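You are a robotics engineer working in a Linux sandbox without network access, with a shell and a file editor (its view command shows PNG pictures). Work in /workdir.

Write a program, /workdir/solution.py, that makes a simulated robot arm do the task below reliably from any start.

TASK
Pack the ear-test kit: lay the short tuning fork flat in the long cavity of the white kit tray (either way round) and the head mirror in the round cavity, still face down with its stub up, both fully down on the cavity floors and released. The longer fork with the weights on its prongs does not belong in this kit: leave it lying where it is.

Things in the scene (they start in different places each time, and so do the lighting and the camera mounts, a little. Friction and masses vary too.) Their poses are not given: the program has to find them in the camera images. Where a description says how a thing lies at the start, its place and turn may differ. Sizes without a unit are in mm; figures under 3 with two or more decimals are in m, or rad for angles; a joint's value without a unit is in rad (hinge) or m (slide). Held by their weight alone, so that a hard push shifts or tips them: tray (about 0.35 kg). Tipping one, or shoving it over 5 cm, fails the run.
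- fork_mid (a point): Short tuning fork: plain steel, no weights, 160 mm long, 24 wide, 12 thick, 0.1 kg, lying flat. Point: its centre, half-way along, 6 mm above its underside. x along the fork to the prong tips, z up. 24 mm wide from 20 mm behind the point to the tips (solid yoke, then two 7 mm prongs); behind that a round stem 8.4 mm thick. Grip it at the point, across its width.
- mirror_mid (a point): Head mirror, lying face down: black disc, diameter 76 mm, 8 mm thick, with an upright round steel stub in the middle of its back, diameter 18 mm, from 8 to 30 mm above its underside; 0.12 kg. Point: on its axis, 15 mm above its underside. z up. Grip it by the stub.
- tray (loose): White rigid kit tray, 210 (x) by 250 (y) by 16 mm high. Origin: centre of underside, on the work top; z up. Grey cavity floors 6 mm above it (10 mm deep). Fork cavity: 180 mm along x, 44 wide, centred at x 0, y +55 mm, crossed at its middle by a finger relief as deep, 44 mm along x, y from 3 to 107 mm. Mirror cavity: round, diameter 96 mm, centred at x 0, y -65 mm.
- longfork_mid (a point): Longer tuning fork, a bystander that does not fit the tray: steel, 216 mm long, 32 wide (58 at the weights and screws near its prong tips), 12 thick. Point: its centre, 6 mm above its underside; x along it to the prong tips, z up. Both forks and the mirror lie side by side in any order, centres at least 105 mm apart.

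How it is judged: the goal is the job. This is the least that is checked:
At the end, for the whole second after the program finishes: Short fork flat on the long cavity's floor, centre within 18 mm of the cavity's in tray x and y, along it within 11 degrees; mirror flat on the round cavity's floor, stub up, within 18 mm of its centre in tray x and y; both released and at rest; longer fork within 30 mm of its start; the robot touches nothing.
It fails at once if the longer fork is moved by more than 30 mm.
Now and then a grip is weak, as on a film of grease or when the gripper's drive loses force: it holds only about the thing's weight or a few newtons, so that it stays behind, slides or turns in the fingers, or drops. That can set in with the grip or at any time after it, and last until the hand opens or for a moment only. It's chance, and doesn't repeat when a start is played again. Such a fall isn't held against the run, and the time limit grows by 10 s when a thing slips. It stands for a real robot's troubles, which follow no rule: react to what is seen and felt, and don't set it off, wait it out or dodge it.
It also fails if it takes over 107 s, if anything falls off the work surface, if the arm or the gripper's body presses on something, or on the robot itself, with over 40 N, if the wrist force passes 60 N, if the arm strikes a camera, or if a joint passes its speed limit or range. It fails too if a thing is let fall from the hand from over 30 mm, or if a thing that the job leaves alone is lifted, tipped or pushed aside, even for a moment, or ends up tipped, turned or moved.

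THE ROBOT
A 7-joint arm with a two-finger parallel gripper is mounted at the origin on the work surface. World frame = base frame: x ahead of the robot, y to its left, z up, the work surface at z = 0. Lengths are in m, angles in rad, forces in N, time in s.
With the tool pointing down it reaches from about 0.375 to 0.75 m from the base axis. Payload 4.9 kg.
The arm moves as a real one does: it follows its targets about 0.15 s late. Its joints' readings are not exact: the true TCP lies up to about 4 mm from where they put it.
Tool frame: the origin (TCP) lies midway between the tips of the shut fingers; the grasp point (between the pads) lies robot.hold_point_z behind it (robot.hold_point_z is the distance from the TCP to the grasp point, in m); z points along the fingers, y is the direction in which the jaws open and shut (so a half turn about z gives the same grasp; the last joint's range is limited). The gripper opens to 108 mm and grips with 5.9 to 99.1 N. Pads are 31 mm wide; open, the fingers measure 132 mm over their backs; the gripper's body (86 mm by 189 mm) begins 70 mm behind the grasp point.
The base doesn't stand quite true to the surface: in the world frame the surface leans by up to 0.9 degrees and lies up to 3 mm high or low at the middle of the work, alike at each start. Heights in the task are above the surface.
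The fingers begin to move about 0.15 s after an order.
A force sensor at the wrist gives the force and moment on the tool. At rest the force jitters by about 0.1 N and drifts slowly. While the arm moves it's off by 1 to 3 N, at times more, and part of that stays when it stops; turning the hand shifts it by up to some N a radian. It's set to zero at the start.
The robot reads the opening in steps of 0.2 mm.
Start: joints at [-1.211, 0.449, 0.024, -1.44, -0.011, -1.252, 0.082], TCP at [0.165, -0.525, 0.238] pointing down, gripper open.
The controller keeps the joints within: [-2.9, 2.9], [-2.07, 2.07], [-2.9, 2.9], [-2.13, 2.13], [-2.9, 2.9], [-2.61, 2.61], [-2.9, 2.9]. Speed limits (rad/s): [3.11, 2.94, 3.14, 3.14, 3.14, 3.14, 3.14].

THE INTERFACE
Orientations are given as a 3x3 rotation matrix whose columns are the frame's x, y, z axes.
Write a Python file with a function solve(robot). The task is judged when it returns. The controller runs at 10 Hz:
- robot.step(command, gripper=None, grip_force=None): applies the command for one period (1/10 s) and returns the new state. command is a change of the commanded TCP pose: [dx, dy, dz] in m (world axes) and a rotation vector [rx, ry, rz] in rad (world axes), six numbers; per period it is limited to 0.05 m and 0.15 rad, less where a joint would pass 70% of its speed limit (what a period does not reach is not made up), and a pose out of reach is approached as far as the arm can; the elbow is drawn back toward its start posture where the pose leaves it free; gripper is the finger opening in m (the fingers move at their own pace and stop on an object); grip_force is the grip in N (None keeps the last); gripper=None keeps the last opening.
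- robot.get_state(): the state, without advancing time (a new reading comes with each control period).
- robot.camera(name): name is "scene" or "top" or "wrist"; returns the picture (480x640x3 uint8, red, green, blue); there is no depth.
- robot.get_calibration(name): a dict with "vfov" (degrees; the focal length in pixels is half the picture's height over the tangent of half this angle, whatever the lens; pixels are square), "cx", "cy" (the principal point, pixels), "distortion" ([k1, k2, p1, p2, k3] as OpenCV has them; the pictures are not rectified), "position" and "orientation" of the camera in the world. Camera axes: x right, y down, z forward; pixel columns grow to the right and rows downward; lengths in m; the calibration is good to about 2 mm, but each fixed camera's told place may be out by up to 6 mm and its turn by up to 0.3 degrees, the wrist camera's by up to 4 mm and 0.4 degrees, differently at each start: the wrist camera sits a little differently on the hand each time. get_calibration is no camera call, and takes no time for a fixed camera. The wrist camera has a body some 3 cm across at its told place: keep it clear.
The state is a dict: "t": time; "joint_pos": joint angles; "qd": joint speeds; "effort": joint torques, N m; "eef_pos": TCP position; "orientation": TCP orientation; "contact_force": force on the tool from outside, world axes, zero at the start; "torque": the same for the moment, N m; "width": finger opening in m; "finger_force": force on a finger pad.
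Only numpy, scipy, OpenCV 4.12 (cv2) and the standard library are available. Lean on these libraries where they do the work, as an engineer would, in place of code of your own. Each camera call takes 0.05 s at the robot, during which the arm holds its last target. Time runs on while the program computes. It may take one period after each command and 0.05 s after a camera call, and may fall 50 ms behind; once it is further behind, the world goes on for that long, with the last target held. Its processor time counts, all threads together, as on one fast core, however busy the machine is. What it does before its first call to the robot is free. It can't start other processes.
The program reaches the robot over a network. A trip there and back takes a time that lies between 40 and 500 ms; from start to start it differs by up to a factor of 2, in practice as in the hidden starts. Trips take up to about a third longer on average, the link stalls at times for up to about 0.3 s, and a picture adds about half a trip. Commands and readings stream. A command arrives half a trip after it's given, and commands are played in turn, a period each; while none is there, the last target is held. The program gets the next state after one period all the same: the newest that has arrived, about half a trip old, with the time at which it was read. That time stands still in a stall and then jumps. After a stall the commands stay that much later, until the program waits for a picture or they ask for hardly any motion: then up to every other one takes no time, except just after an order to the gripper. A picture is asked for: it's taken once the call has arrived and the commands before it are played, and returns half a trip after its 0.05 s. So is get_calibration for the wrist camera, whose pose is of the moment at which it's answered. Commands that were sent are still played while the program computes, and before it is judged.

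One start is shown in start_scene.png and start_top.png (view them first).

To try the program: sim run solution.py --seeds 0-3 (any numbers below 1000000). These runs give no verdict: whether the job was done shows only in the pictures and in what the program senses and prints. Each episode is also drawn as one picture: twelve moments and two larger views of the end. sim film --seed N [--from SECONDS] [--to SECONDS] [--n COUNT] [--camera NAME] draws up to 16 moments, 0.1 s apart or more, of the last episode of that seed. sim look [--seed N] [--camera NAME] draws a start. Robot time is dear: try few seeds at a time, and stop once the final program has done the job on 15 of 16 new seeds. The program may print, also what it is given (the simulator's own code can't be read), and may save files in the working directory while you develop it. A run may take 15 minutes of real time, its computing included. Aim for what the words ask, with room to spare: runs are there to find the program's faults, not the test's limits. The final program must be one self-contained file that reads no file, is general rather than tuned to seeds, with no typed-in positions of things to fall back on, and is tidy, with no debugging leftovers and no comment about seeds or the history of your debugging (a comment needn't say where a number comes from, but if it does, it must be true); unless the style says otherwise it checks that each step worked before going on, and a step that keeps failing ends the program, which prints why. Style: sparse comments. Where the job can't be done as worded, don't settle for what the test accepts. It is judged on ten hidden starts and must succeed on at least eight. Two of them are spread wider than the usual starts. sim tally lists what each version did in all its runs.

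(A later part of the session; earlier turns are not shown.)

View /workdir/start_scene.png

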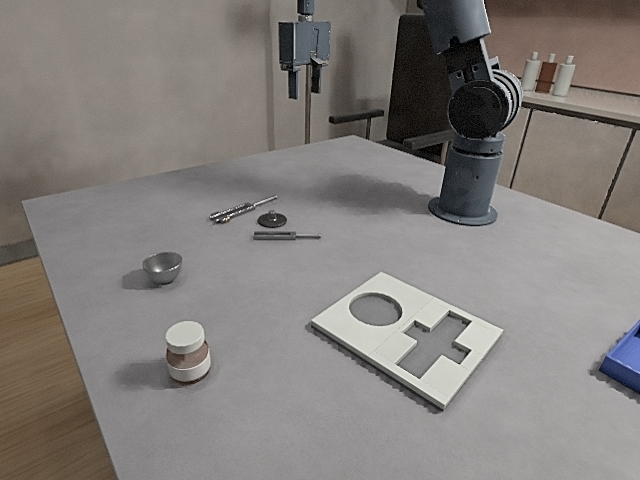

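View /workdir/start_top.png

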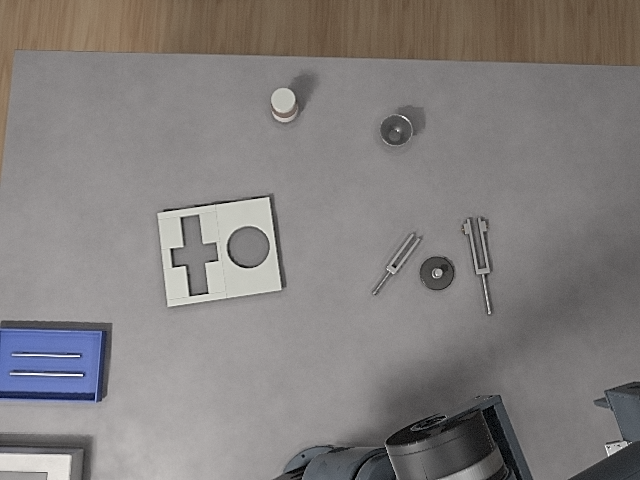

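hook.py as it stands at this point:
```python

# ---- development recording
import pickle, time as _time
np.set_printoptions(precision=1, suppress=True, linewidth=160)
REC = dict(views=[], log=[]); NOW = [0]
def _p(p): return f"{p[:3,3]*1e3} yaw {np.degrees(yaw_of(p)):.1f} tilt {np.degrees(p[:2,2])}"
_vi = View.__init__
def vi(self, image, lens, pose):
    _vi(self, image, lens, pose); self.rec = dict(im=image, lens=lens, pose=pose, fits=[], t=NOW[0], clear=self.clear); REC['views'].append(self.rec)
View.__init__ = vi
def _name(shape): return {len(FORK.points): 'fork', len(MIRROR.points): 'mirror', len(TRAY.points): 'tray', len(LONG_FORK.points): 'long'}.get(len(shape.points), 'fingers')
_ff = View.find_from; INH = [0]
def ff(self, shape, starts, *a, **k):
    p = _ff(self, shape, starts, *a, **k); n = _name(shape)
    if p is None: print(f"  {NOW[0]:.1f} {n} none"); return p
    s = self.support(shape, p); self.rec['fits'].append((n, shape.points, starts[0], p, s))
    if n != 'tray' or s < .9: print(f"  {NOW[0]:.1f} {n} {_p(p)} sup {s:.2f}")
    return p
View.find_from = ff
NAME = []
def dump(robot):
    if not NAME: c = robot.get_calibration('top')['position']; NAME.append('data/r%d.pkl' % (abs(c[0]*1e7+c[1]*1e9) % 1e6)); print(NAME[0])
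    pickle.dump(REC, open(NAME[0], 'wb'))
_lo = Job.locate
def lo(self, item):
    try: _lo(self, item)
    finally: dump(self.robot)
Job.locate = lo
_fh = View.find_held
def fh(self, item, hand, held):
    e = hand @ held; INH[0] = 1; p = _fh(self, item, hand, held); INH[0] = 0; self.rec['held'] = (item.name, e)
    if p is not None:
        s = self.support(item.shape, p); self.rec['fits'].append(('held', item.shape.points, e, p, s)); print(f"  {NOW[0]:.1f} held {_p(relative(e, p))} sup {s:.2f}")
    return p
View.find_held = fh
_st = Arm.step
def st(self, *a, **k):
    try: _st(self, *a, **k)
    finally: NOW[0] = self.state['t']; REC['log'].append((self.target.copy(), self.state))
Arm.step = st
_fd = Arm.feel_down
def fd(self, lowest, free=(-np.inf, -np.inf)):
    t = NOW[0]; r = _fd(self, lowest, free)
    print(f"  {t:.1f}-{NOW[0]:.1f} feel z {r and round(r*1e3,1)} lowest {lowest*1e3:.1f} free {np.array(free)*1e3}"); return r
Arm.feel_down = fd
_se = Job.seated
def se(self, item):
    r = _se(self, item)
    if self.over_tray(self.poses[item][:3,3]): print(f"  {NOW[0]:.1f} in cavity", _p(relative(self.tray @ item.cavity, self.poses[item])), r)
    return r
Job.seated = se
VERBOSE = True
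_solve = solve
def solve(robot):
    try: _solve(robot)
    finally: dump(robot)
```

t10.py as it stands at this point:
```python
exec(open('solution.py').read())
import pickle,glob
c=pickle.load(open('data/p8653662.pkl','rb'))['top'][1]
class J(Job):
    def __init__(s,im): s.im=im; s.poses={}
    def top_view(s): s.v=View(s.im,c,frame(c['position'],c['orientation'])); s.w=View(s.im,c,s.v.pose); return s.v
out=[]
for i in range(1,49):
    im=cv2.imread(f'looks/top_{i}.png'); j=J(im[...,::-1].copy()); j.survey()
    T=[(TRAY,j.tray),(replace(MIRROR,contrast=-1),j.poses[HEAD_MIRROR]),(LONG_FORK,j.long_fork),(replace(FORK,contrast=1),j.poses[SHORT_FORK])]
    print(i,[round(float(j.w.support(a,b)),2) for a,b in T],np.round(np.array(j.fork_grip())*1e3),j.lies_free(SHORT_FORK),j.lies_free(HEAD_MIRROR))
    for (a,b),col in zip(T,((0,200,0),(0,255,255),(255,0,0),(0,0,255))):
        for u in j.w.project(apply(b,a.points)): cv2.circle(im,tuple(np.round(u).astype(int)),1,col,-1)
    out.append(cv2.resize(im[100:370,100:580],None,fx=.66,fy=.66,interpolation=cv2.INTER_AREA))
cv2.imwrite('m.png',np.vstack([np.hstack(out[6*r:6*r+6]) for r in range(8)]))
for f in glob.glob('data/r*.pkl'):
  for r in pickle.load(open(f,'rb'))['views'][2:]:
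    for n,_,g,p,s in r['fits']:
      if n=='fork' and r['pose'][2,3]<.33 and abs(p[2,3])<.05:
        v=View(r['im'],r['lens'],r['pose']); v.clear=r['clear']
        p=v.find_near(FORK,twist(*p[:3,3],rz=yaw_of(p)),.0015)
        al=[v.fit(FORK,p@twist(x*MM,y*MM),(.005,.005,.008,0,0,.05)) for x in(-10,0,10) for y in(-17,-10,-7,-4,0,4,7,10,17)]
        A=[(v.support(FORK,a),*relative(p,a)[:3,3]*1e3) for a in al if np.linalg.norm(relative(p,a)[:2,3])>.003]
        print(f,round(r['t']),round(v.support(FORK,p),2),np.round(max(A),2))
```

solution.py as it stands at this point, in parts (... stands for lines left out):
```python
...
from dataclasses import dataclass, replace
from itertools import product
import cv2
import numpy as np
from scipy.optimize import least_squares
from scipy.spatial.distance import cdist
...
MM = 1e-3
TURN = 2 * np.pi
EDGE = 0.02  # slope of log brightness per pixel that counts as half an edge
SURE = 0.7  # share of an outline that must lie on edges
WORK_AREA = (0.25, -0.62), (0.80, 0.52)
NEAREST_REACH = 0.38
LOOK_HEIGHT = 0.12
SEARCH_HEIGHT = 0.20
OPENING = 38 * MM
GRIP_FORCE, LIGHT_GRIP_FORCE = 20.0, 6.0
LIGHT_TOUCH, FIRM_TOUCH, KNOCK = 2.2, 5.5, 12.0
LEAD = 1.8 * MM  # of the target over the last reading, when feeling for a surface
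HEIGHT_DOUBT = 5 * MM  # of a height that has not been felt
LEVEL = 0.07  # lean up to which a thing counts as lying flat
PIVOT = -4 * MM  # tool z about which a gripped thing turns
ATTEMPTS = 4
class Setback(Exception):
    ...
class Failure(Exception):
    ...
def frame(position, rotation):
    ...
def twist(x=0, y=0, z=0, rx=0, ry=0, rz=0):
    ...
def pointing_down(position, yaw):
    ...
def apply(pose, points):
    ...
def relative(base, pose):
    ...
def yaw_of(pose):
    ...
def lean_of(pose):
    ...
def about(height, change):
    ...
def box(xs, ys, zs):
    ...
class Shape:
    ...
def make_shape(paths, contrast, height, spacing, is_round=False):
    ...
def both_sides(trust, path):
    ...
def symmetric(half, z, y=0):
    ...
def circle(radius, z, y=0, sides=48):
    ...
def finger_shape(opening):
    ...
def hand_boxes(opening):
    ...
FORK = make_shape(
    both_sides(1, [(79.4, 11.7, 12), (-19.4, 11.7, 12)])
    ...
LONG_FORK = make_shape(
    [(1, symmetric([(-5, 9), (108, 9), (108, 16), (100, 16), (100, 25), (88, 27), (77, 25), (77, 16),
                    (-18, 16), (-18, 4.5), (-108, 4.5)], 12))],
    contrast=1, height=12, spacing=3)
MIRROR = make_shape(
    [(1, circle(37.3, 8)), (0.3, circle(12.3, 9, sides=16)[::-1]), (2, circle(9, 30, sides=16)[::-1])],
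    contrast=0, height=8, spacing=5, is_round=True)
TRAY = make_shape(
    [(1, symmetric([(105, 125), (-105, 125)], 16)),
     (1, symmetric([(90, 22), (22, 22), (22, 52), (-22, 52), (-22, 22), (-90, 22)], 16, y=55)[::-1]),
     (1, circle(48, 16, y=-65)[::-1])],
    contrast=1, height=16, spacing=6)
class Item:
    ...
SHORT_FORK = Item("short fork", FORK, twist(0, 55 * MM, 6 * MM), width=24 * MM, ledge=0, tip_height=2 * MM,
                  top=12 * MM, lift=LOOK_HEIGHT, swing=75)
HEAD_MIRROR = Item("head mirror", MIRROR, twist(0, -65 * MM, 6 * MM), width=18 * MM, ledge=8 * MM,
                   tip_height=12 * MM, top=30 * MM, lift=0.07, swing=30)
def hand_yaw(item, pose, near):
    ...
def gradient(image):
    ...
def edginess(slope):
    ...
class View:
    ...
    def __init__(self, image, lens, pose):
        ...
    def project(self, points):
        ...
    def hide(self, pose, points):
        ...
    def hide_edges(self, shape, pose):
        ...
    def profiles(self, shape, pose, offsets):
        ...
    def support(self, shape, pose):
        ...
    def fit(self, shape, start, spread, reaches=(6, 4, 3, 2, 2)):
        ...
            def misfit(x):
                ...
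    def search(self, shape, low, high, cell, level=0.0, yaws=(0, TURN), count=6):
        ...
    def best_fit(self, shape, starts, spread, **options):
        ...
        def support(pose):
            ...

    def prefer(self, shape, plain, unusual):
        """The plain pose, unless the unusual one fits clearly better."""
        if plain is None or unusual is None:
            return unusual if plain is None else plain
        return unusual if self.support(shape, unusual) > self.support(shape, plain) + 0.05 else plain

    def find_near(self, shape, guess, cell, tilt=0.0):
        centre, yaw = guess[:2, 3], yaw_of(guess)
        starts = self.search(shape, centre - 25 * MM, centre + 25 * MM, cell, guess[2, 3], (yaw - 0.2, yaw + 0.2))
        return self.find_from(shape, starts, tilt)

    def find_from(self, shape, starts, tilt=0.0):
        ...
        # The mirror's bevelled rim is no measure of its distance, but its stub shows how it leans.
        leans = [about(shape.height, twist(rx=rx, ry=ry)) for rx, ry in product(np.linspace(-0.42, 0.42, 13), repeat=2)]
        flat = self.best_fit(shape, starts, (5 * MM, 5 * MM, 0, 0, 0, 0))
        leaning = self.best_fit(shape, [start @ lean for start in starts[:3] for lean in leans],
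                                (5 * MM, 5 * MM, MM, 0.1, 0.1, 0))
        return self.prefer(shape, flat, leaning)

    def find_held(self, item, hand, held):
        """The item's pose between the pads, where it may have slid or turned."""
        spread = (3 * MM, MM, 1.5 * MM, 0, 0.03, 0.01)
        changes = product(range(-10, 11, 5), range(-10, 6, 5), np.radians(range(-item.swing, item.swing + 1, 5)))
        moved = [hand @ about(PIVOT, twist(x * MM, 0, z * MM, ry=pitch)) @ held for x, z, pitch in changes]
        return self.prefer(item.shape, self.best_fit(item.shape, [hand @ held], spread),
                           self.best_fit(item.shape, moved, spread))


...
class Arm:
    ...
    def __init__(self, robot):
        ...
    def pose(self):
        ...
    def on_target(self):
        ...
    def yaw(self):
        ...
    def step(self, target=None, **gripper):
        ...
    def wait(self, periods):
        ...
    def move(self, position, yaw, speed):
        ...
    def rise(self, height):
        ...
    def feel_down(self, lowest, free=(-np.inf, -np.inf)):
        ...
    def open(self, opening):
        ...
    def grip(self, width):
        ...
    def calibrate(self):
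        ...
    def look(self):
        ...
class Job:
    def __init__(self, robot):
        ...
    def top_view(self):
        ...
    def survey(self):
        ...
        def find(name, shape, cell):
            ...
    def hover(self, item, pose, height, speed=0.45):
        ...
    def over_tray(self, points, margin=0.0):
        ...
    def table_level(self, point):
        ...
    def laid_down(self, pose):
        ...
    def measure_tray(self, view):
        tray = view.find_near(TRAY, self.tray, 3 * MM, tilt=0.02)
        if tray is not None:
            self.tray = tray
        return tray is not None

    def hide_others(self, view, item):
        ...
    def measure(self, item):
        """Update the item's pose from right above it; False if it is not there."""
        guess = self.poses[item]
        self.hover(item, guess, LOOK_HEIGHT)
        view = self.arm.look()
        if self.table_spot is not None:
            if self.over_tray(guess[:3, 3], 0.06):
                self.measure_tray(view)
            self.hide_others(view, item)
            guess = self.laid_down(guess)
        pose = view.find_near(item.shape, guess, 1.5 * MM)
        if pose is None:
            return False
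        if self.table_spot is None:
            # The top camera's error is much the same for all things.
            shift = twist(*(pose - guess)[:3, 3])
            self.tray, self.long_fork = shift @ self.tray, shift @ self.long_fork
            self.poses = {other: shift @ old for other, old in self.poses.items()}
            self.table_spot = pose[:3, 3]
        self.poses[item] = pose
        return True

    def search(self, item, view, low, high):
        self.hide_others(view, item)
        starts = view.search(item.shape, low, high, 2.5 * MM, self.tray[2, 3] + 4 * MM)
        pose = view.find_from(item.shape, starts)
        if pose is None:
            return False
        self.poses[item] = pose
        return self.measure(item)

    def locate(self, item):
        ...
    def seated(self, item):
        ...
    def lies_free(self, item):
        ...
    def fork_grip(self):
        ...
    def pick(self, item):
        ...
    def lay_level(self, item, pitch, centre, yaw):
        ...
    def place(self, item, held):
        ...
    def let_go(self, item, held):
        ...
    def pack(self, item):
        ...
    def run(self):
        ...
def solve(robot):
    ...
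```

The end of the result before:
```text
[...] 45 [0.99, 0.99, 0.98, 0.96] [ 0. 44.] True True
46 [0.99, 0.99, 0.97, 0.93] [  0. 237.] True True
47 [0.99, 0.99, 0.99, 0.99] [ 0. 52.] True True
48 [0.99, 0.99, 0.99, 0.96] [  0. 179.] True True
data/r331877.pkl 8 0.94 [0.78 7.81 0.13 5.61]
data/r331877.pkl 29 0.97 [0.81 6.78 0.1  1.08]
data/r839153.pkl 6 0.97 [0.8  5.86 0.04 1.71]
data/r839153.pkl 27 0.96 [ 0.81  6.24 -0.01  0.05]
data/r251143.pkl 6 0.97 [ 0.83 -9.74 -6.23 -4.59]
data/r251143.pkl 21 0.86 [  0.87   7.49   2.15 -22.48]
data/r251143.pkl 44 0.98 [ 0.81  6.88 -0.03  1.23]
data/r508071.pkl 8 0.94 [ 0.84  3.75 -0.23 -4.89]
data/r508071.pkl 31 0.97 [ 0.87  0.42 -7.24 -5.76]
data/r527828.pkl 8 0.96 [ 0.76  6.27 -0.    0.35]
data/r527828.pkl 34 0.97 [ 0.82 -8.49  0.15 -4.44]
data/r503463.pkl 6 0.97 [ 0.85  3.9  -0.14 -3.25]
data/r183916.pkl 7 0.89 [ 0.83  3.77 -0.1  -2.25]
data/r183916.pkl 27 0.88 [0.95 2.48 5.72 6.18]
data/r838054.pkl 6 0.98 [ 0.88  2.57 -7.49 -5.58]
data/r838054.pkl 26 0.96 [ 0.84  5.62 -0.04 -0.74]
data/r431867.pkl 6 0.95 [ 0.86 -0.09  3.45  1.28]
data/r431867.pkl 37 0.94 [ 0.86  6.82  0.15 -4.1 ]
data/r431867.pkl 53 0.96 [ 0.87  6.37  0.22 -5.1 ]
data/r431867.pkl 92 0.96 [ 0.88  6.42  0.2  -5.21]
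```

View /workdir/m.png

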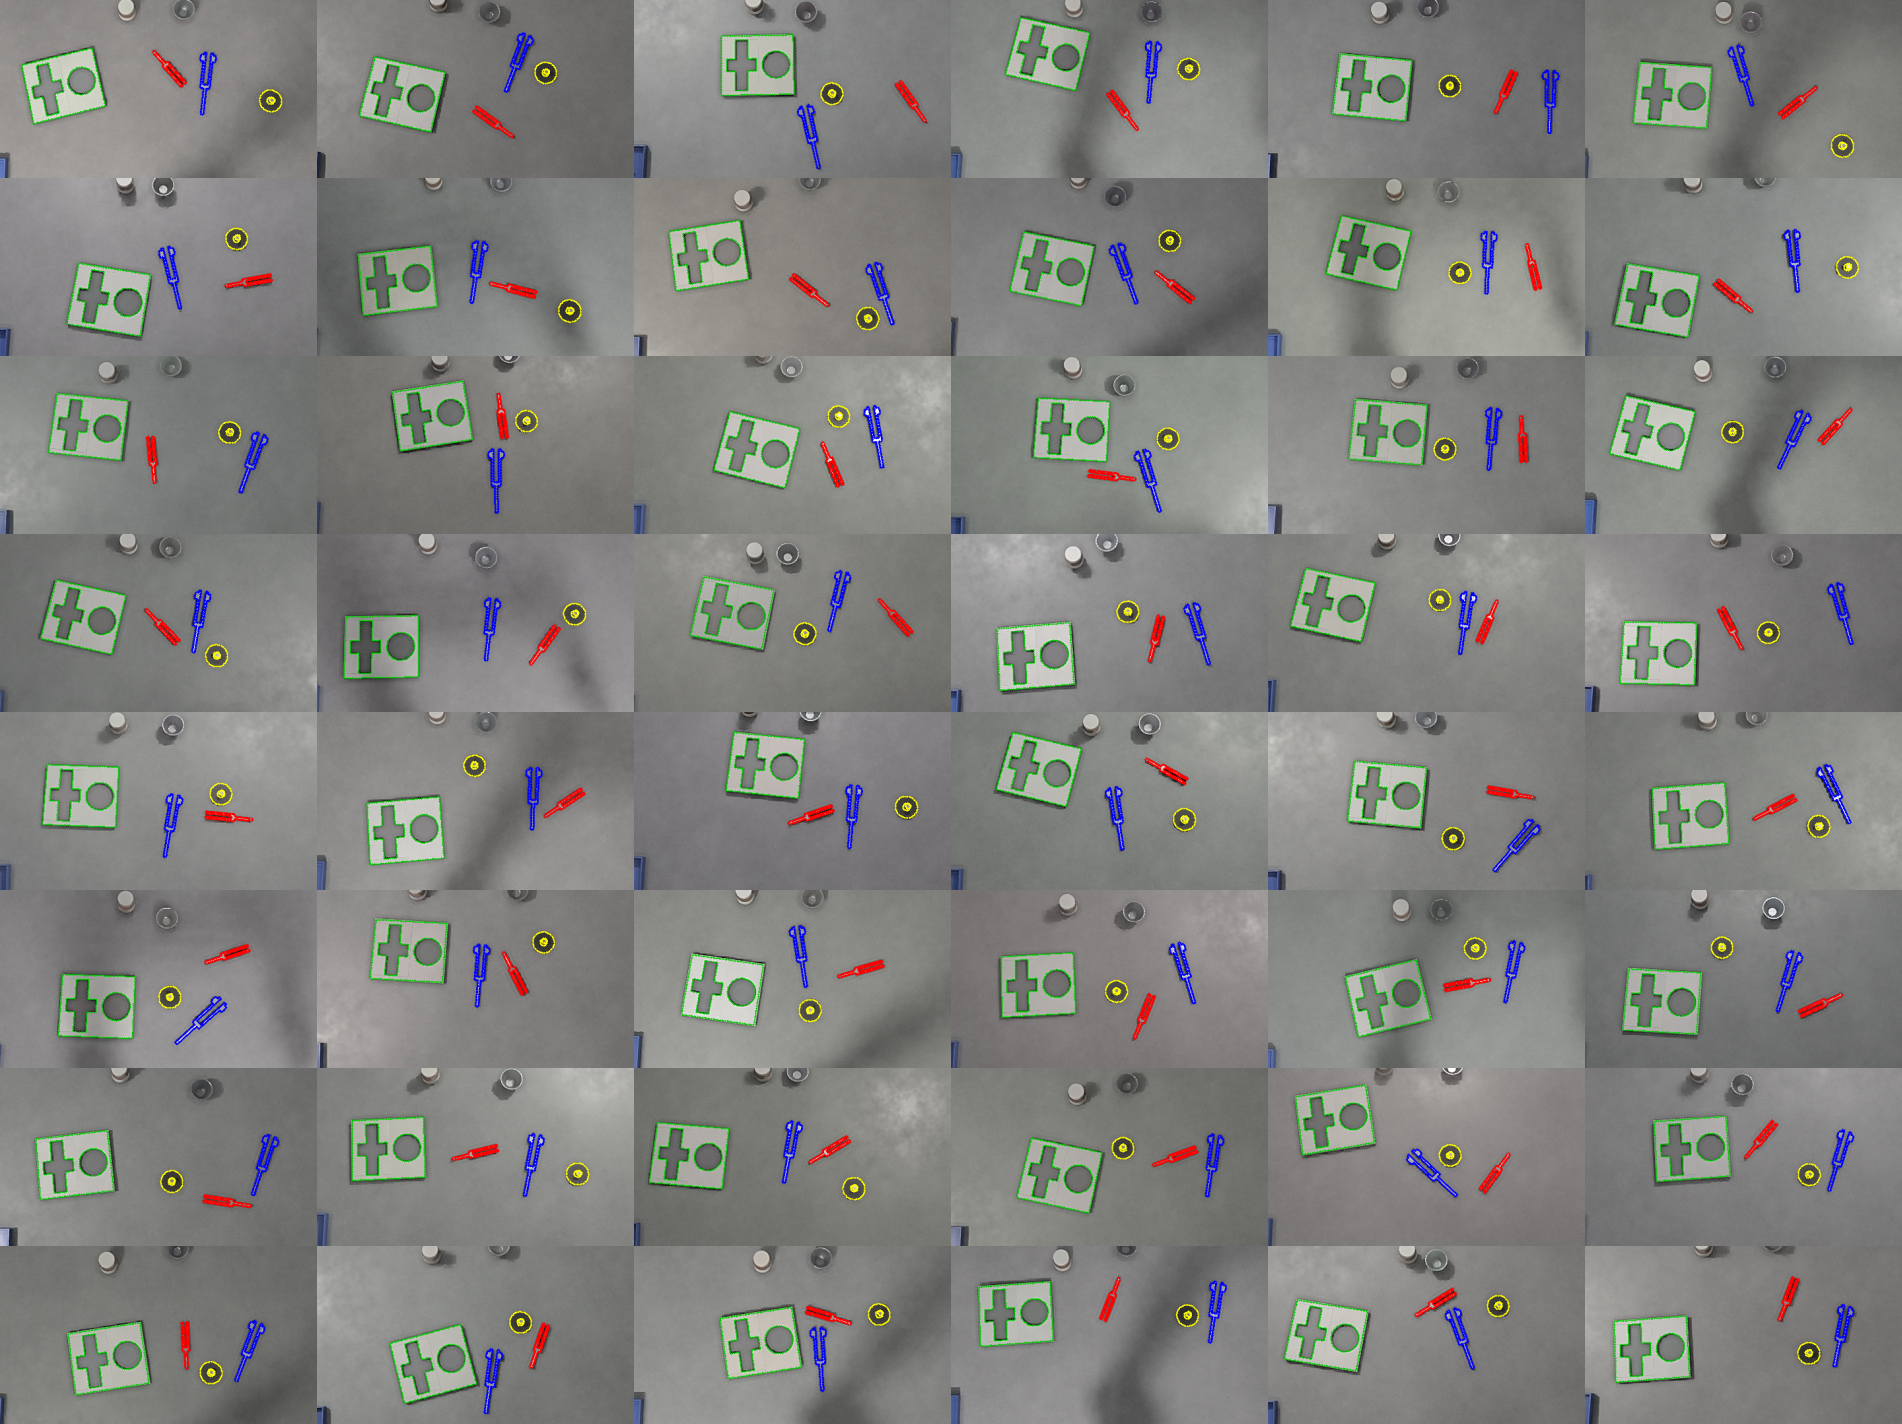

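```bash
cd /workdir; python3 - <<'E'
s=open('solution.py').read()
def rep(a,b):
    global s
    assert s.count(a)==1,a; s=s.replace(a,b)
def between(a,b,new):
    global s
    i=s.index(a); j=s.index(b,i); s=s[:i]+new+s[j:]
between("    def find_near","    def find_held",'''    def search_near(self, shape, guess, cell):
        centre, yaw = guess[:2, 3], yaw_of(guess)
        return self.search(shape, centre - 25 * MM, centre + 25 * MM, cell, guess[2, 3], (yaw - 0.2, yaw + 0.2))

    def find_tray(self, guess):
        starts = self.search_near(TRAY, guess, 3 * MM)
        return self.best_fit(TRAY, starts, (5 * MM, 5 * MM, 8 * MM, 0.02, 0.02, 0.05))

    def find_item(self, item, starts):
        return self.find_mirror(starts) if item.shape.is_round else self.find_fork(starts)

    def find_fork(self, starts):
        spread = (5 * MM, 5 * MM, 8 * MM, 0, 0, 0.05)
        pose = self.best_fit(FORK, starts, spread)
        if pose is None:
            return None
        # Prongs and their shadows are parallel, so a fit can settle one edge out.
        shifts = (0, 0), (0, 4), (0, -4), (0, 7), (0, -7), (6, 0), (-6, 0)
        return self.best_fit(FORK, [pose @ twist(x * MM, y * MM) for x, y in shifts], spread)

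    def find_mirror(self, starts):
        # Its bevelled rim is no measure of its distance, but its stub shows how it leans.
        tilts = np.linspace(-0.42, 0.42, 13)
        leans = [about(MIRROR.height, twist(rx=rx, ry=ry)) for rx, ry in product(tilts, tilts)]
        flat = self.best_fit(MIRROR, starts, (5 * MM, 5 * MM, 0, 0, 0, 0))
        leaning = self.best_fit(MIRROR, [start @ lean for start in starts[:3] for lean in leans],
                                (5 * MM, 5 * MM, MM, 0.1, 0.1, 0))
        return self.prefer(MIRROR, flat, leaning)

''')
rep("[-6:]","[-7:]")
rep("view.find_near(TRAY, self.tray, 3 * MM, tilt=0.02)","view.find_tray(self.tray)")
rep("view.find_near(item.shape, guess, 1.5 * MM)","view.find_item(item, view.search_near(item.shape, guess, 1.5 * MM))")
rep("view.find_from(item.shape, starts)","view.find_item(item, starts)")
open('solution.py','w').write(s)
h=open('hook.py').read()
h=h.replace("_ff = View.find_from","_ff = View.find_item").replace("View.find_from = ff","View.find_item = ff").replace("def ff(self, shape, starts, *a, **k):\n    p = _ff(self, shape, starts, *a, **k)","def ff(self, item, starts):\n    shape = item.shape; p = _ff(self, item, starts)")
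open('hook.py','w').write(h)
t=open('t10.py').read()
t=t[:t.index("out=[]")]+t[t.index("for f in glob"):]
t=t.replace("v.find_near(FORK,twist(*p[:3,3],rz=yaw_of(p)),.0015)","v.find_fork(v.search_near(FORK,twist(*p[:3,3],rz=yaw_of(p)),.0015))")
open('t11.py','w').write(t)
E
python3 t11.py; sed -n '290,$p' solution.py; awk 'length>120' solution.py
```

```text
data/r331877.pkl 8 0.94 [0.78 7.81 0.12 5.45]
data/r331877.pkl 29 0.97 [0.81 6.77 0.1  1.11]
data/r839153.pkl 6 0.97 [0.8  5.75 0.04 1.49]
data/r839153.pkl 27 0.96 [ 0.81  6.24 -0.    0.05]
data/r251143.pkl 6 0.97 [ 0.83 -9.74 -6.23 -4.61]
data/r251143.pkl 21 0.86 [  0.87   7.47   2.26 -22.51]
data/r251143.pkl 44 0.98 [ 0.81  6.88 -0.03  1.2 ]
data/r508071.pkl 8 0.94 [ 0.84  3.73 -0.23 -4.77]
data/r508071.pkl 31 0.97 [ 0.87  0.41 -7.32 -6.77]
data/r527828.pkl 8 0.96 [0.76 6.27 0.01 0.28]
data/r527828.pkl 34 0.97 [ 0.82 -8.47  0.16 -4.49]
data/r503463.pkl 6 0.97 [ 0.84  3.9  -0.13 -3.17]
data/r183916.pkl 7 0.89 [ 0.83  3.7  -0.15 -2.69]
data/r183916.pkl 27 0.95 [ 0.88 -2.56 -5.7  -5.73]
data/r838054.pkl 6 0.98 [ 0.88  2.55 -7.49 -5.7 ]
data/r838054.pkl 26 0.96 [ 0.84  5.61 -0.05 -0.75]
data/r431867.pkl 6 0.95 [ 0.86 -0.07  3.45  0.95]
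data/r431867.pkl 37 0.94 [ 0.86  6.81  0.15 -4.05]
data/r431867.pkl 53 0.96 [ 0.87  6.39  0.22 -5.13]
data/r431867.pkl 92 0.96 [ 0.88  6.39  0.19 -5.11]
        points, normals = (a[outline, 0] + 1j * a[outline, 1] for a in (shape.points, shape.normals))
        yaws = [0] if shape.is_round else np.arange(*yaws, 1.6 / half)
        best, best_yaw = np.zeros((2, *size[::-1] - 2 * half), np.float32)
        for yaw in yaws:
            turn = np.exp(1j * yaw)
            spots = np.round(points * turn / cell + half * (1 + 1j))
            template = np.zeros((2 * half + 1, 2 * half + 1, 1), np.complex64)
            np.add.at(template, (spots.imag.astype(int), spots.real.astype(int), 0), (normals * turn) ** power)
            scores = cv2.matchTemplate(field.view(np.float32), template.view(np.float32), cv2.TM_CCORR)
            best_yaw[scores > best] = yaw
            np.maximum(best, scores, out=best)
        rows, columns = np.nonzero(best == cv2.dilate(best, None))
        order = np.argsort(-best[rows, columns])[:count]
        return [twist(low[0] + column * cell, low[1] + row * cell, level, rz=best_yaw[row, column])
                for row, column in zip(rows[order], columns[order])]

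    def best_fit(self, shape, starts, spread, **options):
        """The best supported fit from the most promising starts, or None if none convinces."""
        def support(pose):
            return self.support(shape, pose)

        pose = max((self.fit(shape, start, spread, **options) for start in sorted(starts, key=support)[-7:]),
                   key=support)
        return pose if support(pose) > SURE else None

    def prefer(self, shape, plain, unusual):
        """The plain pose, unless the unusual one fits clearly better."""
        if plain is None or unusual is None:
            return unusual if plain is None else plain
        return unusual if self.support(shape, unusual) > self.support(shape, plain) + 0.05 else plain

    def search_near(self, shape, guess, cell):
        centre, yaw = guess[:2, 3], yaw_of(guess)
        return self.search(shape, centre - 25 * MM, centre + 25 * MM, cell, guess[2, 3], (yaw - 0.2, yaw + 0.2))

    def find_tray(self, guess):
        starts = self.search_near(TRAY, guess, 3 * MM)
        return self.best_fit(TRAY, starts, (5 * MM, 5 * MM, 8 * MM, 0.02, 0.02, 0.05))

    def find_item(self, item, starts):
        return self.find_mirror(starts) if item.shape.is_round else self.find_fork(starts)

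    def find_fork(self, starts):
        spread = (5 * MM, 5 * MM, 8 * MM, 0, 0, 0.05)
        pose = self.best_fit(FORK, starts, spread)
        if pose is None:
            return None
        # Prongs and their shadows are parallel, so a fit can settle one edge out.
        shifts = (0, 0), (0, 4), (0, -4), (0, 7), (0, -7), (6, 0), (-6, 0)
        return self.best_fit(FORK, [pose @ twist(x * MM, y * MM) for x, y in shifts], spread)

    def find_mirror(self, starts):
        # Its bevelled rim is no measure of its distance, but its stub shows how it leans.
        tilts = np.linspace(-0.42, 0.42, 13)
        leans = [about(MIRROR.height, twist(rx=rx, ry=ry)) for rx, ry in product(tilts, tilts)]
        flat = self.best_fit(MIRROR, starts, (5 * MM, 5 * MM, 0, 0, 0, 0))
        leaning = self.best_fit(MIRROR, [start @ lean for start in starts[:3] for lean in leans],
                                (5 * MM, 5 * MM, MM, 0.1, 0.1, 0))
        return self.prefer(MIRROR, flat, leaning)

    def find_held(self, item, hand, held):
        """The item's pose between the pads, where it may have slid or turned."""
        spread = (3 * MM, MM, 1.5 * MM, 0, 0.03, 0.01)
        changes = product(range(-10, 11, 5), range(-10, 6, 5), np.radians(range(-item.swing, item.swing + 1, 5)))
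        moved = [hand @ about(PIVOT, twist(x * MM, 0, z * MM, ry=pitch)) @ held for x, z, pitch in changes]
        return self.prefer(item.shape, self.best_fit(item.shape, [hand @ held], spread),
                           self.best_fit(item.shape, moved, spread))


# ---------------------------------------------------------------- arm

class Arm:
    """The hand, always pointing down, with its camera."""

    def __init__(self, robot):
        self.robot = robot
        self.state = robot.get_state()
        self.target = self.pose()
        self.held_width = None
        self.lens = robot.get_calibration("wrist")
        self.mount = relative(self.pose(), frame(self.lens["position"], self.lens["orientation"]))

    def pose(self):
        return frame(self.state["eef_pos"], self.state["orientation"])

    def on_target(self):
        return np.linalg.norm(self.state["eef_pos"] - self.target[:3, 3]) < LEAD

    @property
    def yaw(self):
        outward = np.arctan2(self.target[1, 3], self.target[0, 3])
        return outward + (yaw_of(self.target) - outward + np.pi) % TURN - np.pi

    def step(self, target=None, **gripper):
        target = self.target if target is None else target
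        turn = cv2.Rodrigues(target[:3, :3] @ self.target[:3, :3].T)[0].ravel()
        self.state = self.robot.step(np.r_[target[:3, 3] - self.target[:3, 3], turn], **gripper)
        self.target = target
        if self.held_width and abs(self.state["width"] - self.held_width) > 2.5 * MM:
            raise Setback("it slipped from the grip")

    def wait(self, periods):
        for _ in range(periods):
            self.step()

    def move(self, position, yaw, speed):
        start, start_yaw = self.target[:3, 3], self.yaw
        duration = 1.5 * max(np.linalg.norm(position - start) / speed, abs(yaw - start_yaw) / 1.1)
        nearest = min(NEAREST_REACH, np.hypot(*start[:2]), np.hypot(*position[:2]))
        for share in np.linspace(0, 1, int(10 * duration) + 2)[1:]:
            share = share**2 * (3 - 2 * share)
            point = start + share * (position - start)
            point[:2] *= max(1, nearest / np.hypot(*point[:2]))
            self.step(pointing_down(point, start_yaw + share * (yaw - start_yaw)))

    def rise(self, height):
        x, y, z = self.target[:3, 3]
        self.move(np.array([x, y, max(z, height)]), self.yaw, 0.2)

    def feel_down(self, lowest, free=(-np.inf, -np.inf)):
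        """Descend until something is touched and ease off it; return the height of the touch, if any.

        The arm is stiff and its readings are late, so the target leads the last reading by little,
        except between two heights known to be free. Below those, a light touch is enough.
        """
        resting, forces = self.state["contact_force"][2], []
        for _ in range(200):
            height, force = self.state["eef_pos"][2], self.state["contact_force"][2]
            if forces or self.on_target():
                forces.append(force)
            enough = LIGHT_TOUCH if height < free[0] else FIRM_TOUCH
            if force - resting > KNOCK or forces and force - np.median(forces) > enough:
                self.step(twist(z=height + 0.8 * MM - self.target[2, 3]) @ self.target)
                return height
            if height < lowest + 0.7 * MM:
                return None
            goal, pace = (free[0], 2 * MM) if free[0] + LEAD < height < free[1] else (height - LEAD, 0.8 * MM)
            drop = np.clip(self.target[2, 3] - max(goal, lowest), 0, pace) if forces else 0
            self.step(twist(z=-drop) @ self.target)
        raise Failure("the arm does not follow its target")

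    def open(self, opening):
        self.held_width = None
        self.step(gripper=opening)
        for _ in range(30):
            if abs(self.state["width"] - opening) < 3 * MM:
                return
            self.step()
        raise Failure("the fingers do not open")

    def grip(self, width):
        self.step(gripper=0.0, grip_force=GRIP_FORCE)
        for _ in range(25):
            self.step()
            if abs(self.state["width"] - width) < 2 * MM and self.state["finger_force"] > GRIP_FORCE / 2:
                self.held_width = width
                return
        raise Setback(f"no firm grip ({self.state['width'] / MM:.0f} mm, {self.state['finger_force']:.0f} N)")

    def calibrate(self):
        """Correct the camera's place on the hand by where it sees the fingers."""
        view = View(self.robot.camera("wrist"), self.lens, self.mount)
        hand = view.best_fit(finger_shape(self.state["width"]), [np.eye(4)],
                             (4 * MM, 4 * MM, 4 * MM, 0, 0, 0.005), reaches=(16, 10, 6, 3, 2))
        if hand is None or np.linalg.norm(hand[:3, 3]) > 8 * MM:
            print("fingers not made out: keeping the wrist camera's told place")
        else:
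            self.mount = relative(hand, self.mount)

    def look(self):
        for _ in range(3):
            self.wait(3)
            image = self.robot.camera("wrist")
            self.state = self.robot.get_state()
            if self.on_target():
                break
            # The arm is still moving, or has gone as far as it can.
            self.wait(8)
            self.target = self.pose()
        else:
            raise Failure("the arm does not come to rest")
        view = View(image, self.lens, self.pose() @ self.mount)
        for part in hand_boxes(self.state["width"]):
            view.hide(self.pose(), part)
        return view


# ---------------------------------------------------------------- job

class Job:
    def __init__(self, robot):
        self.robot = robot
        self.arm = Arm(robot)
        self.home = self.arm.pose()
        self.poses = {}
        self.tray = self.long_fork = None
        self.table_spot = None  # a point of the work surface, where the short fork lay

    def top_view(self):
        lens = self.robot.get_calibration("top")
        return View(self.robot.camera("top"), lens, frame(lens["position"], lens["orientation"]))

    def survey(self):
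        view = self.top_view()

        def find(name, shape, cell):
            starts = view.search(shape, *WORK_AREA, cell, count=1)
            pose = view.best_fit(shape, starts, (5 * MM, 5 * MM, 0, 0, 0, 0.05), reaches=(2, 1.5, 1.5))
            if pose is None:
                raise Failure(f"the top camera does not show the {name}")
            view.hide(pose, shape.points)
            return pose

        self.tray = find("tray", TRAY, 6 * MM)
        self.poses[HEAD_MIRROR] = find(HEAD_MIRROR.name, replace(MIRROR, contrast=-1), 2 * MM)
        self.long_fork = find("long fork", LONG_FORK, 3 * MM)
        self.poses[SHORT_FORK] = find(SHORT_FORK.name, replace(FORK, contrast=1), 3 * MM)

    def hover(self, item, pose, height, speed=0.45):
        outward = np.arctan2(pose[1, 3], pose[0, 3])
        self.arm.move(np.r_[pose[:2, 3], height], hand_yaw(item, pose, outward), speed)

    def over_tray(self, points, margin=0.0):
        local = apply(np.linalg.inv(self.tray), np.atleast_2d(points))[:, :2]
        return (abs(local) < (0.105 + margin, 0.125 + margin)).all(1).any()

    def table_level(self, point):
        """Height of the work surface, which leans a little, from the fork's spot and the tray."""
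        span = self.tray[:3, 3] - self.table_spot
        share = (point[:2] - self.table_spot[:2]) @ span[:2] / (span[:2] @ span[:2] + 0.005)
        return self.table_spot[2] + share * span[2]

    def laid_down(self, pose):
        """The pose set flat, at about the height at which a thing would lie there."""
        point = pose[:3, 3]
        return twist(*point[:2], self.table_level(point) + 8 * MM * self.over_tray(point), rz=yaw_of(pose))

    def measure_tray(self, view):
        tray = view.find_tray(self.tray)
        if tray is not None:
            self.tray = tray
        return tray is not None

    def hide_others(self, view, item):
        view.hide(self.long_fork, LONG_FORK.points)
        view.hide_edges(TRAY, self.tray)
        for other, pose in self.poses.items():
            if other is not item:
                view.hide_edges(other.shape, pose)

    def measure(self, item):
        """Update the item's pose from right above it; False if it is not there."""
        guess = self.poses[item]
        self.hover(item, guess, LOOK_HEIGHT)
        view = self.arm.look()
        if self.table_spot is not None:
            if self.over_tray(guess[:3, 3], 0.06):
                self.measure_tray(view)
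            self.hide_others(view, item)
            guess = self.laid_down(guess)
        pose = view.find_item(item, view.search_near(item.shape, guess, 1.5 * MM))
        if pose is None:
            return False
        if self.table_spot is None:
            # The top camera's error is much the same for all things.
            shift = twist(*(pose - guess)[:3, 3])
            self.tray, self.long_fork = shift @ self.tray, shift @ self.long_fork
            self.poses = {other: shift @ old for other, old in self.poses.items()}
            self.table_spot = pose[:3, 3]
        self.poses[item] = pose
        return True

    def search(self, item, view, low, high):
        self.hide_others(view, item)
        starts = view.search(item.shape, low, high, 2.5 * MM, self.tray[2, 3] + 4 * MM)
        pose = view.find_item(item, starts)
        if pose is None:
            return False
        self.poses[item] = pose
        return self.measure(item)

    def locate(self, item):
        """Look where the item should be, then around there, then over the whole work area."""
        if self.measure(item):
            return
        centre = self.poses[item][:2, 3]
        self.arm.rise(SEARCH_HEIGHT)
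        if self.search(item, self.arm.look(), centre - 0.16, centre + 0.16):
            return
        self.arm.move(self.home[:3, 3], yaw_of(self.home), 0.45)
        self.arm.wait(3)
        if not self.search(item, self.top_view(), *WORK_AREA):
            raise Failure(f"the {item.name} cannot be found")

    def seated(self, item):
        """Whether the item lies flat within its cavity's outline, at the height of the floor."""
        pose = relative(self.tray @ item.cavity, self.poses[item])
        outline = apply(pose, item.shape.points)[:, :2]
        if item.shape.is_round:
            inside = (np.linalg.norm(outline, axis=1) < 48.5 * MM).all()
        else:
            inside = (abs(outline) < (90 * MM, 22.5 * MM)).all()
        return inside and abs(pose[2, 3]) < HEIGHT_DOUBT and lean_of(pose) < LEVEL

    def lies_free(self, item):
        """Whether the item is clear of all that it could be resting on."""
        outlines = {other: apply(pose, other.shape.points) for other, pose in self.poses.items()}
        outline = outlines.pop(item)
        others = np.vstack([apply(self.long_fork, LONG_FORK.points), *outlines.values()])
        return not self.over_tray(outline, 4 * MM) and cdist(outline[:, :2], others[:, :2]).min() > 4 * MM

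    def fork_grip(self):
        """Where along the fork to grip it, and how far from its axis the nearest neighbour is there."""
        into_fork = np.linalg.inv(self.poses[SHORT_FORK])
        bystander = apply(into_fork @ self.long_fork, LONG_FORK.points)
        others = np.vstack([apply(into_fork @ self.tray, TRAY.points),
                            apply(into_fork @ self.poses[HEAD_MIRROR], MIRROR.points)])
        for points in np.vstack([bystander, others[others[:, 2] > 6 * MM]]), bystander:
            for along in np.array([0, 4, -4, 9, -9, 20, 35, 50]) * MM:
                room = abs(points[abs(points[:, 0] - along) < 19 * MM, 1]).min(initial=1)
                if room > 29 * MM:
                    return along, room
        raise Failure("the fingers cannot reach the short fork without touching the long one")

    def pick(self, item):
        """Grip and lift the item; return its pose in the hand."""
        arm, pose = self.arm, self.poses[item]
        along, room = self.fork_grip() if item is SHORT_FORK else (0, np.inf)
        arm.step(gripper=np.clip(2 * (room - 15 * MM), 29 * MM, OPENING))
        x, y, _ = apply(pose, (along, 0, 0.7 * item.top))
        yaw = hand_yaw(item, pose, arm.yaw)
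        in_the_clear = self.lies_free(item) and room > 36 * MM
        if in_the_clear:
            lowest = highest = pose[2, 3]
        else:
            lowest = self.table_level(pose[:3, 3])
            highest = lowest + TRAY.height + 16 * MM * np.sin(lean_of(pose))
        arm.move(np.array([x, y, highest + item.ledge + HEIGHT_DOUBT]), yaw, 0.15)
        touch = arm.feel_down(lowest + item.ledge - HEIGHT_DOUBT - 3 * MM)
        if touch is None:
            raise Setback("nothing was felt under the fingertips")
        underside = touch - item.ledge
        if in_the_clear and item is SHORT_FORK:
            self.table_spot = np.array([x, y, underside])
        arm.rise(underside + item.tip_height)
        arm.grip(item.width)
        pitch = np.arcsin(pose[:2, 2] @ (np.cos(yaw), np.sin(yaw)))
        lying = twist(*pose[:2, 3], underside, rz=yaw if item.shape.is_round else yaw_of(pose)) @ twist(ry=pitch)
        held = relative(arm.target, lying)
        arm.rise(item.lift)
        return held

    def lay_level(self, item, pitch, centre, yaw):
        """Stand an item that hangs askew on its low end, and swing it down about that end."""
        radius = item.shape.points[:, 0].max()
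        low_end = np.sign(pitch) * np.array([np.cos(yaw), np.sin(yaw), 0])
        for angle in np.arange(abs(pitch), 0.15, -0.1):
            self.arm.move(centre + radius * (low_end * (1 - np.cos(angle)) + (0, 0, np.sin(angle))), yaw, 0.06)

    def place(self, item, held):
        arm = self.arm
        self.hover(item, self.tray @ item.cavity, LOOK_HEIGHT, 0.3)
        view = arm.look()
        seen = view.find_held(item, arm.pose(), held)
        if seen is None:
            raise Setback("it cannot be made out in the hand")
        view.hide(seen, item.shape.points)
        if not self.measure_tray(view):
            raise Setback("the tray is not where it was")
        seen = relative(arm.pose(), seen)
        floor = self.tray @ item.cavity
        yaw = hand_yaw(item, floor, arm.yaw)
        pitch = np.arctan(seen[2, 0] / seen[0, 0])
        offset = (seen[:3, 3] - (0, 0, PIVOT)) @ (np.cos(pitch), 0, np.sin(pitch))
        # The cavity takes up a small offset in the hand, which keeps the fingers central in their relief.
        offset -= np.clip(offset, -4 * MM, 4 * MM)
        centre = apply(pointing_down(floor[:3, 3], yaw), (-offset, 0, 0))
        if abs(pitch) > 0.3:
            self.lay_level(item, pitch, centre + (0, 0, item.tip_height), yaw)
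        # Go by feel past the height at which a dropped item, or the rim, could be struck.
        arm.move(centre + (0, 0, item.top + 2 * MM), yaw, 0.15)
        level = centre[2]
        touch = arm.feel_down(level + item.tip_height - 7 * MM,
                              (level + max(item.tip_height, seen[2, 3]) + 2 * MM, level + item.top - 3 * MM))
        if touch is None:
            raise Setback("no floor was felt")
        if touch > level + item.top + 10 * MM:
            raise Setback("it was stopped on the way down")
        self.poses[item] = twist(*floor[:3, 3], rz=yaw_of(arm.target @ held))
        arm.step()
        arm.open(OPENING)
        arm.rise(LOOK_HEIGHT)

    def let_go(self, item, held):
        """After a setback, note where the item should be, set down whatever is still held, and rise."""
        arm = self.arm
        arm.held_width = None
        if held is not None:
            self.poses[item] = self.laid_down(arm.pose() @ held)
        level = self.poses[item][2, 3]
        arm.wait(6)
        if arm.state["width"] < 4 * MM:
            arm.rise(LOOK_HEIGHT)
        elif arm.target[2, 3] > level + item.tip_height + 20 * MM:
            arm.step(grip_force=LIGHT_GRIP_FORCE)
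            arm.feel_down(level + item.tip_height, (level + item.top + 10 * MM, np.inf))
        arm.open(OPENING)
        arm.rise(LOOK_HEIGHT)

    def pack(self, item):
        """Bring the item into its cavity; return how many attempts that took."""
        attempts = 0
        self.locate(item)
        while not self.seated(item):
            if attempts == ATTEMPTS:
                raise Failure(f"the {item.name} is not in its cavity after {ATTEMPTS} attempts")
            held = None
            try:
                held = self.pick(item)
                self.place(item, held)
            except Setback as reason:
                print(f"{item.name}: {reason}")
                self.let_go(item, held)
            attempts += 1
            self.locate(item)
        off_centre = np.hypot(*relative(self.tray @ item.cavity, self.poses[item])[:2, 3])
        print(f"{item.name} seen in its cavity, {off_centre / MM:.1f} mm off centre, after {attempts} attempt(s)")
        return attempts

    def run(self):
        self.arm.calibrate()
        self.survey()
        self.arm.step(gripper=OPENING)
        self.pack(SHORT_FORK)
        if self.pack(HEAD_MIRROR) > 1:
            self.pack(SHORT_FORK)


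def solve(robot):
    try:
        Job(robot).run()
    except Failure as reason:
        print(f"stopped: {reason}")
```

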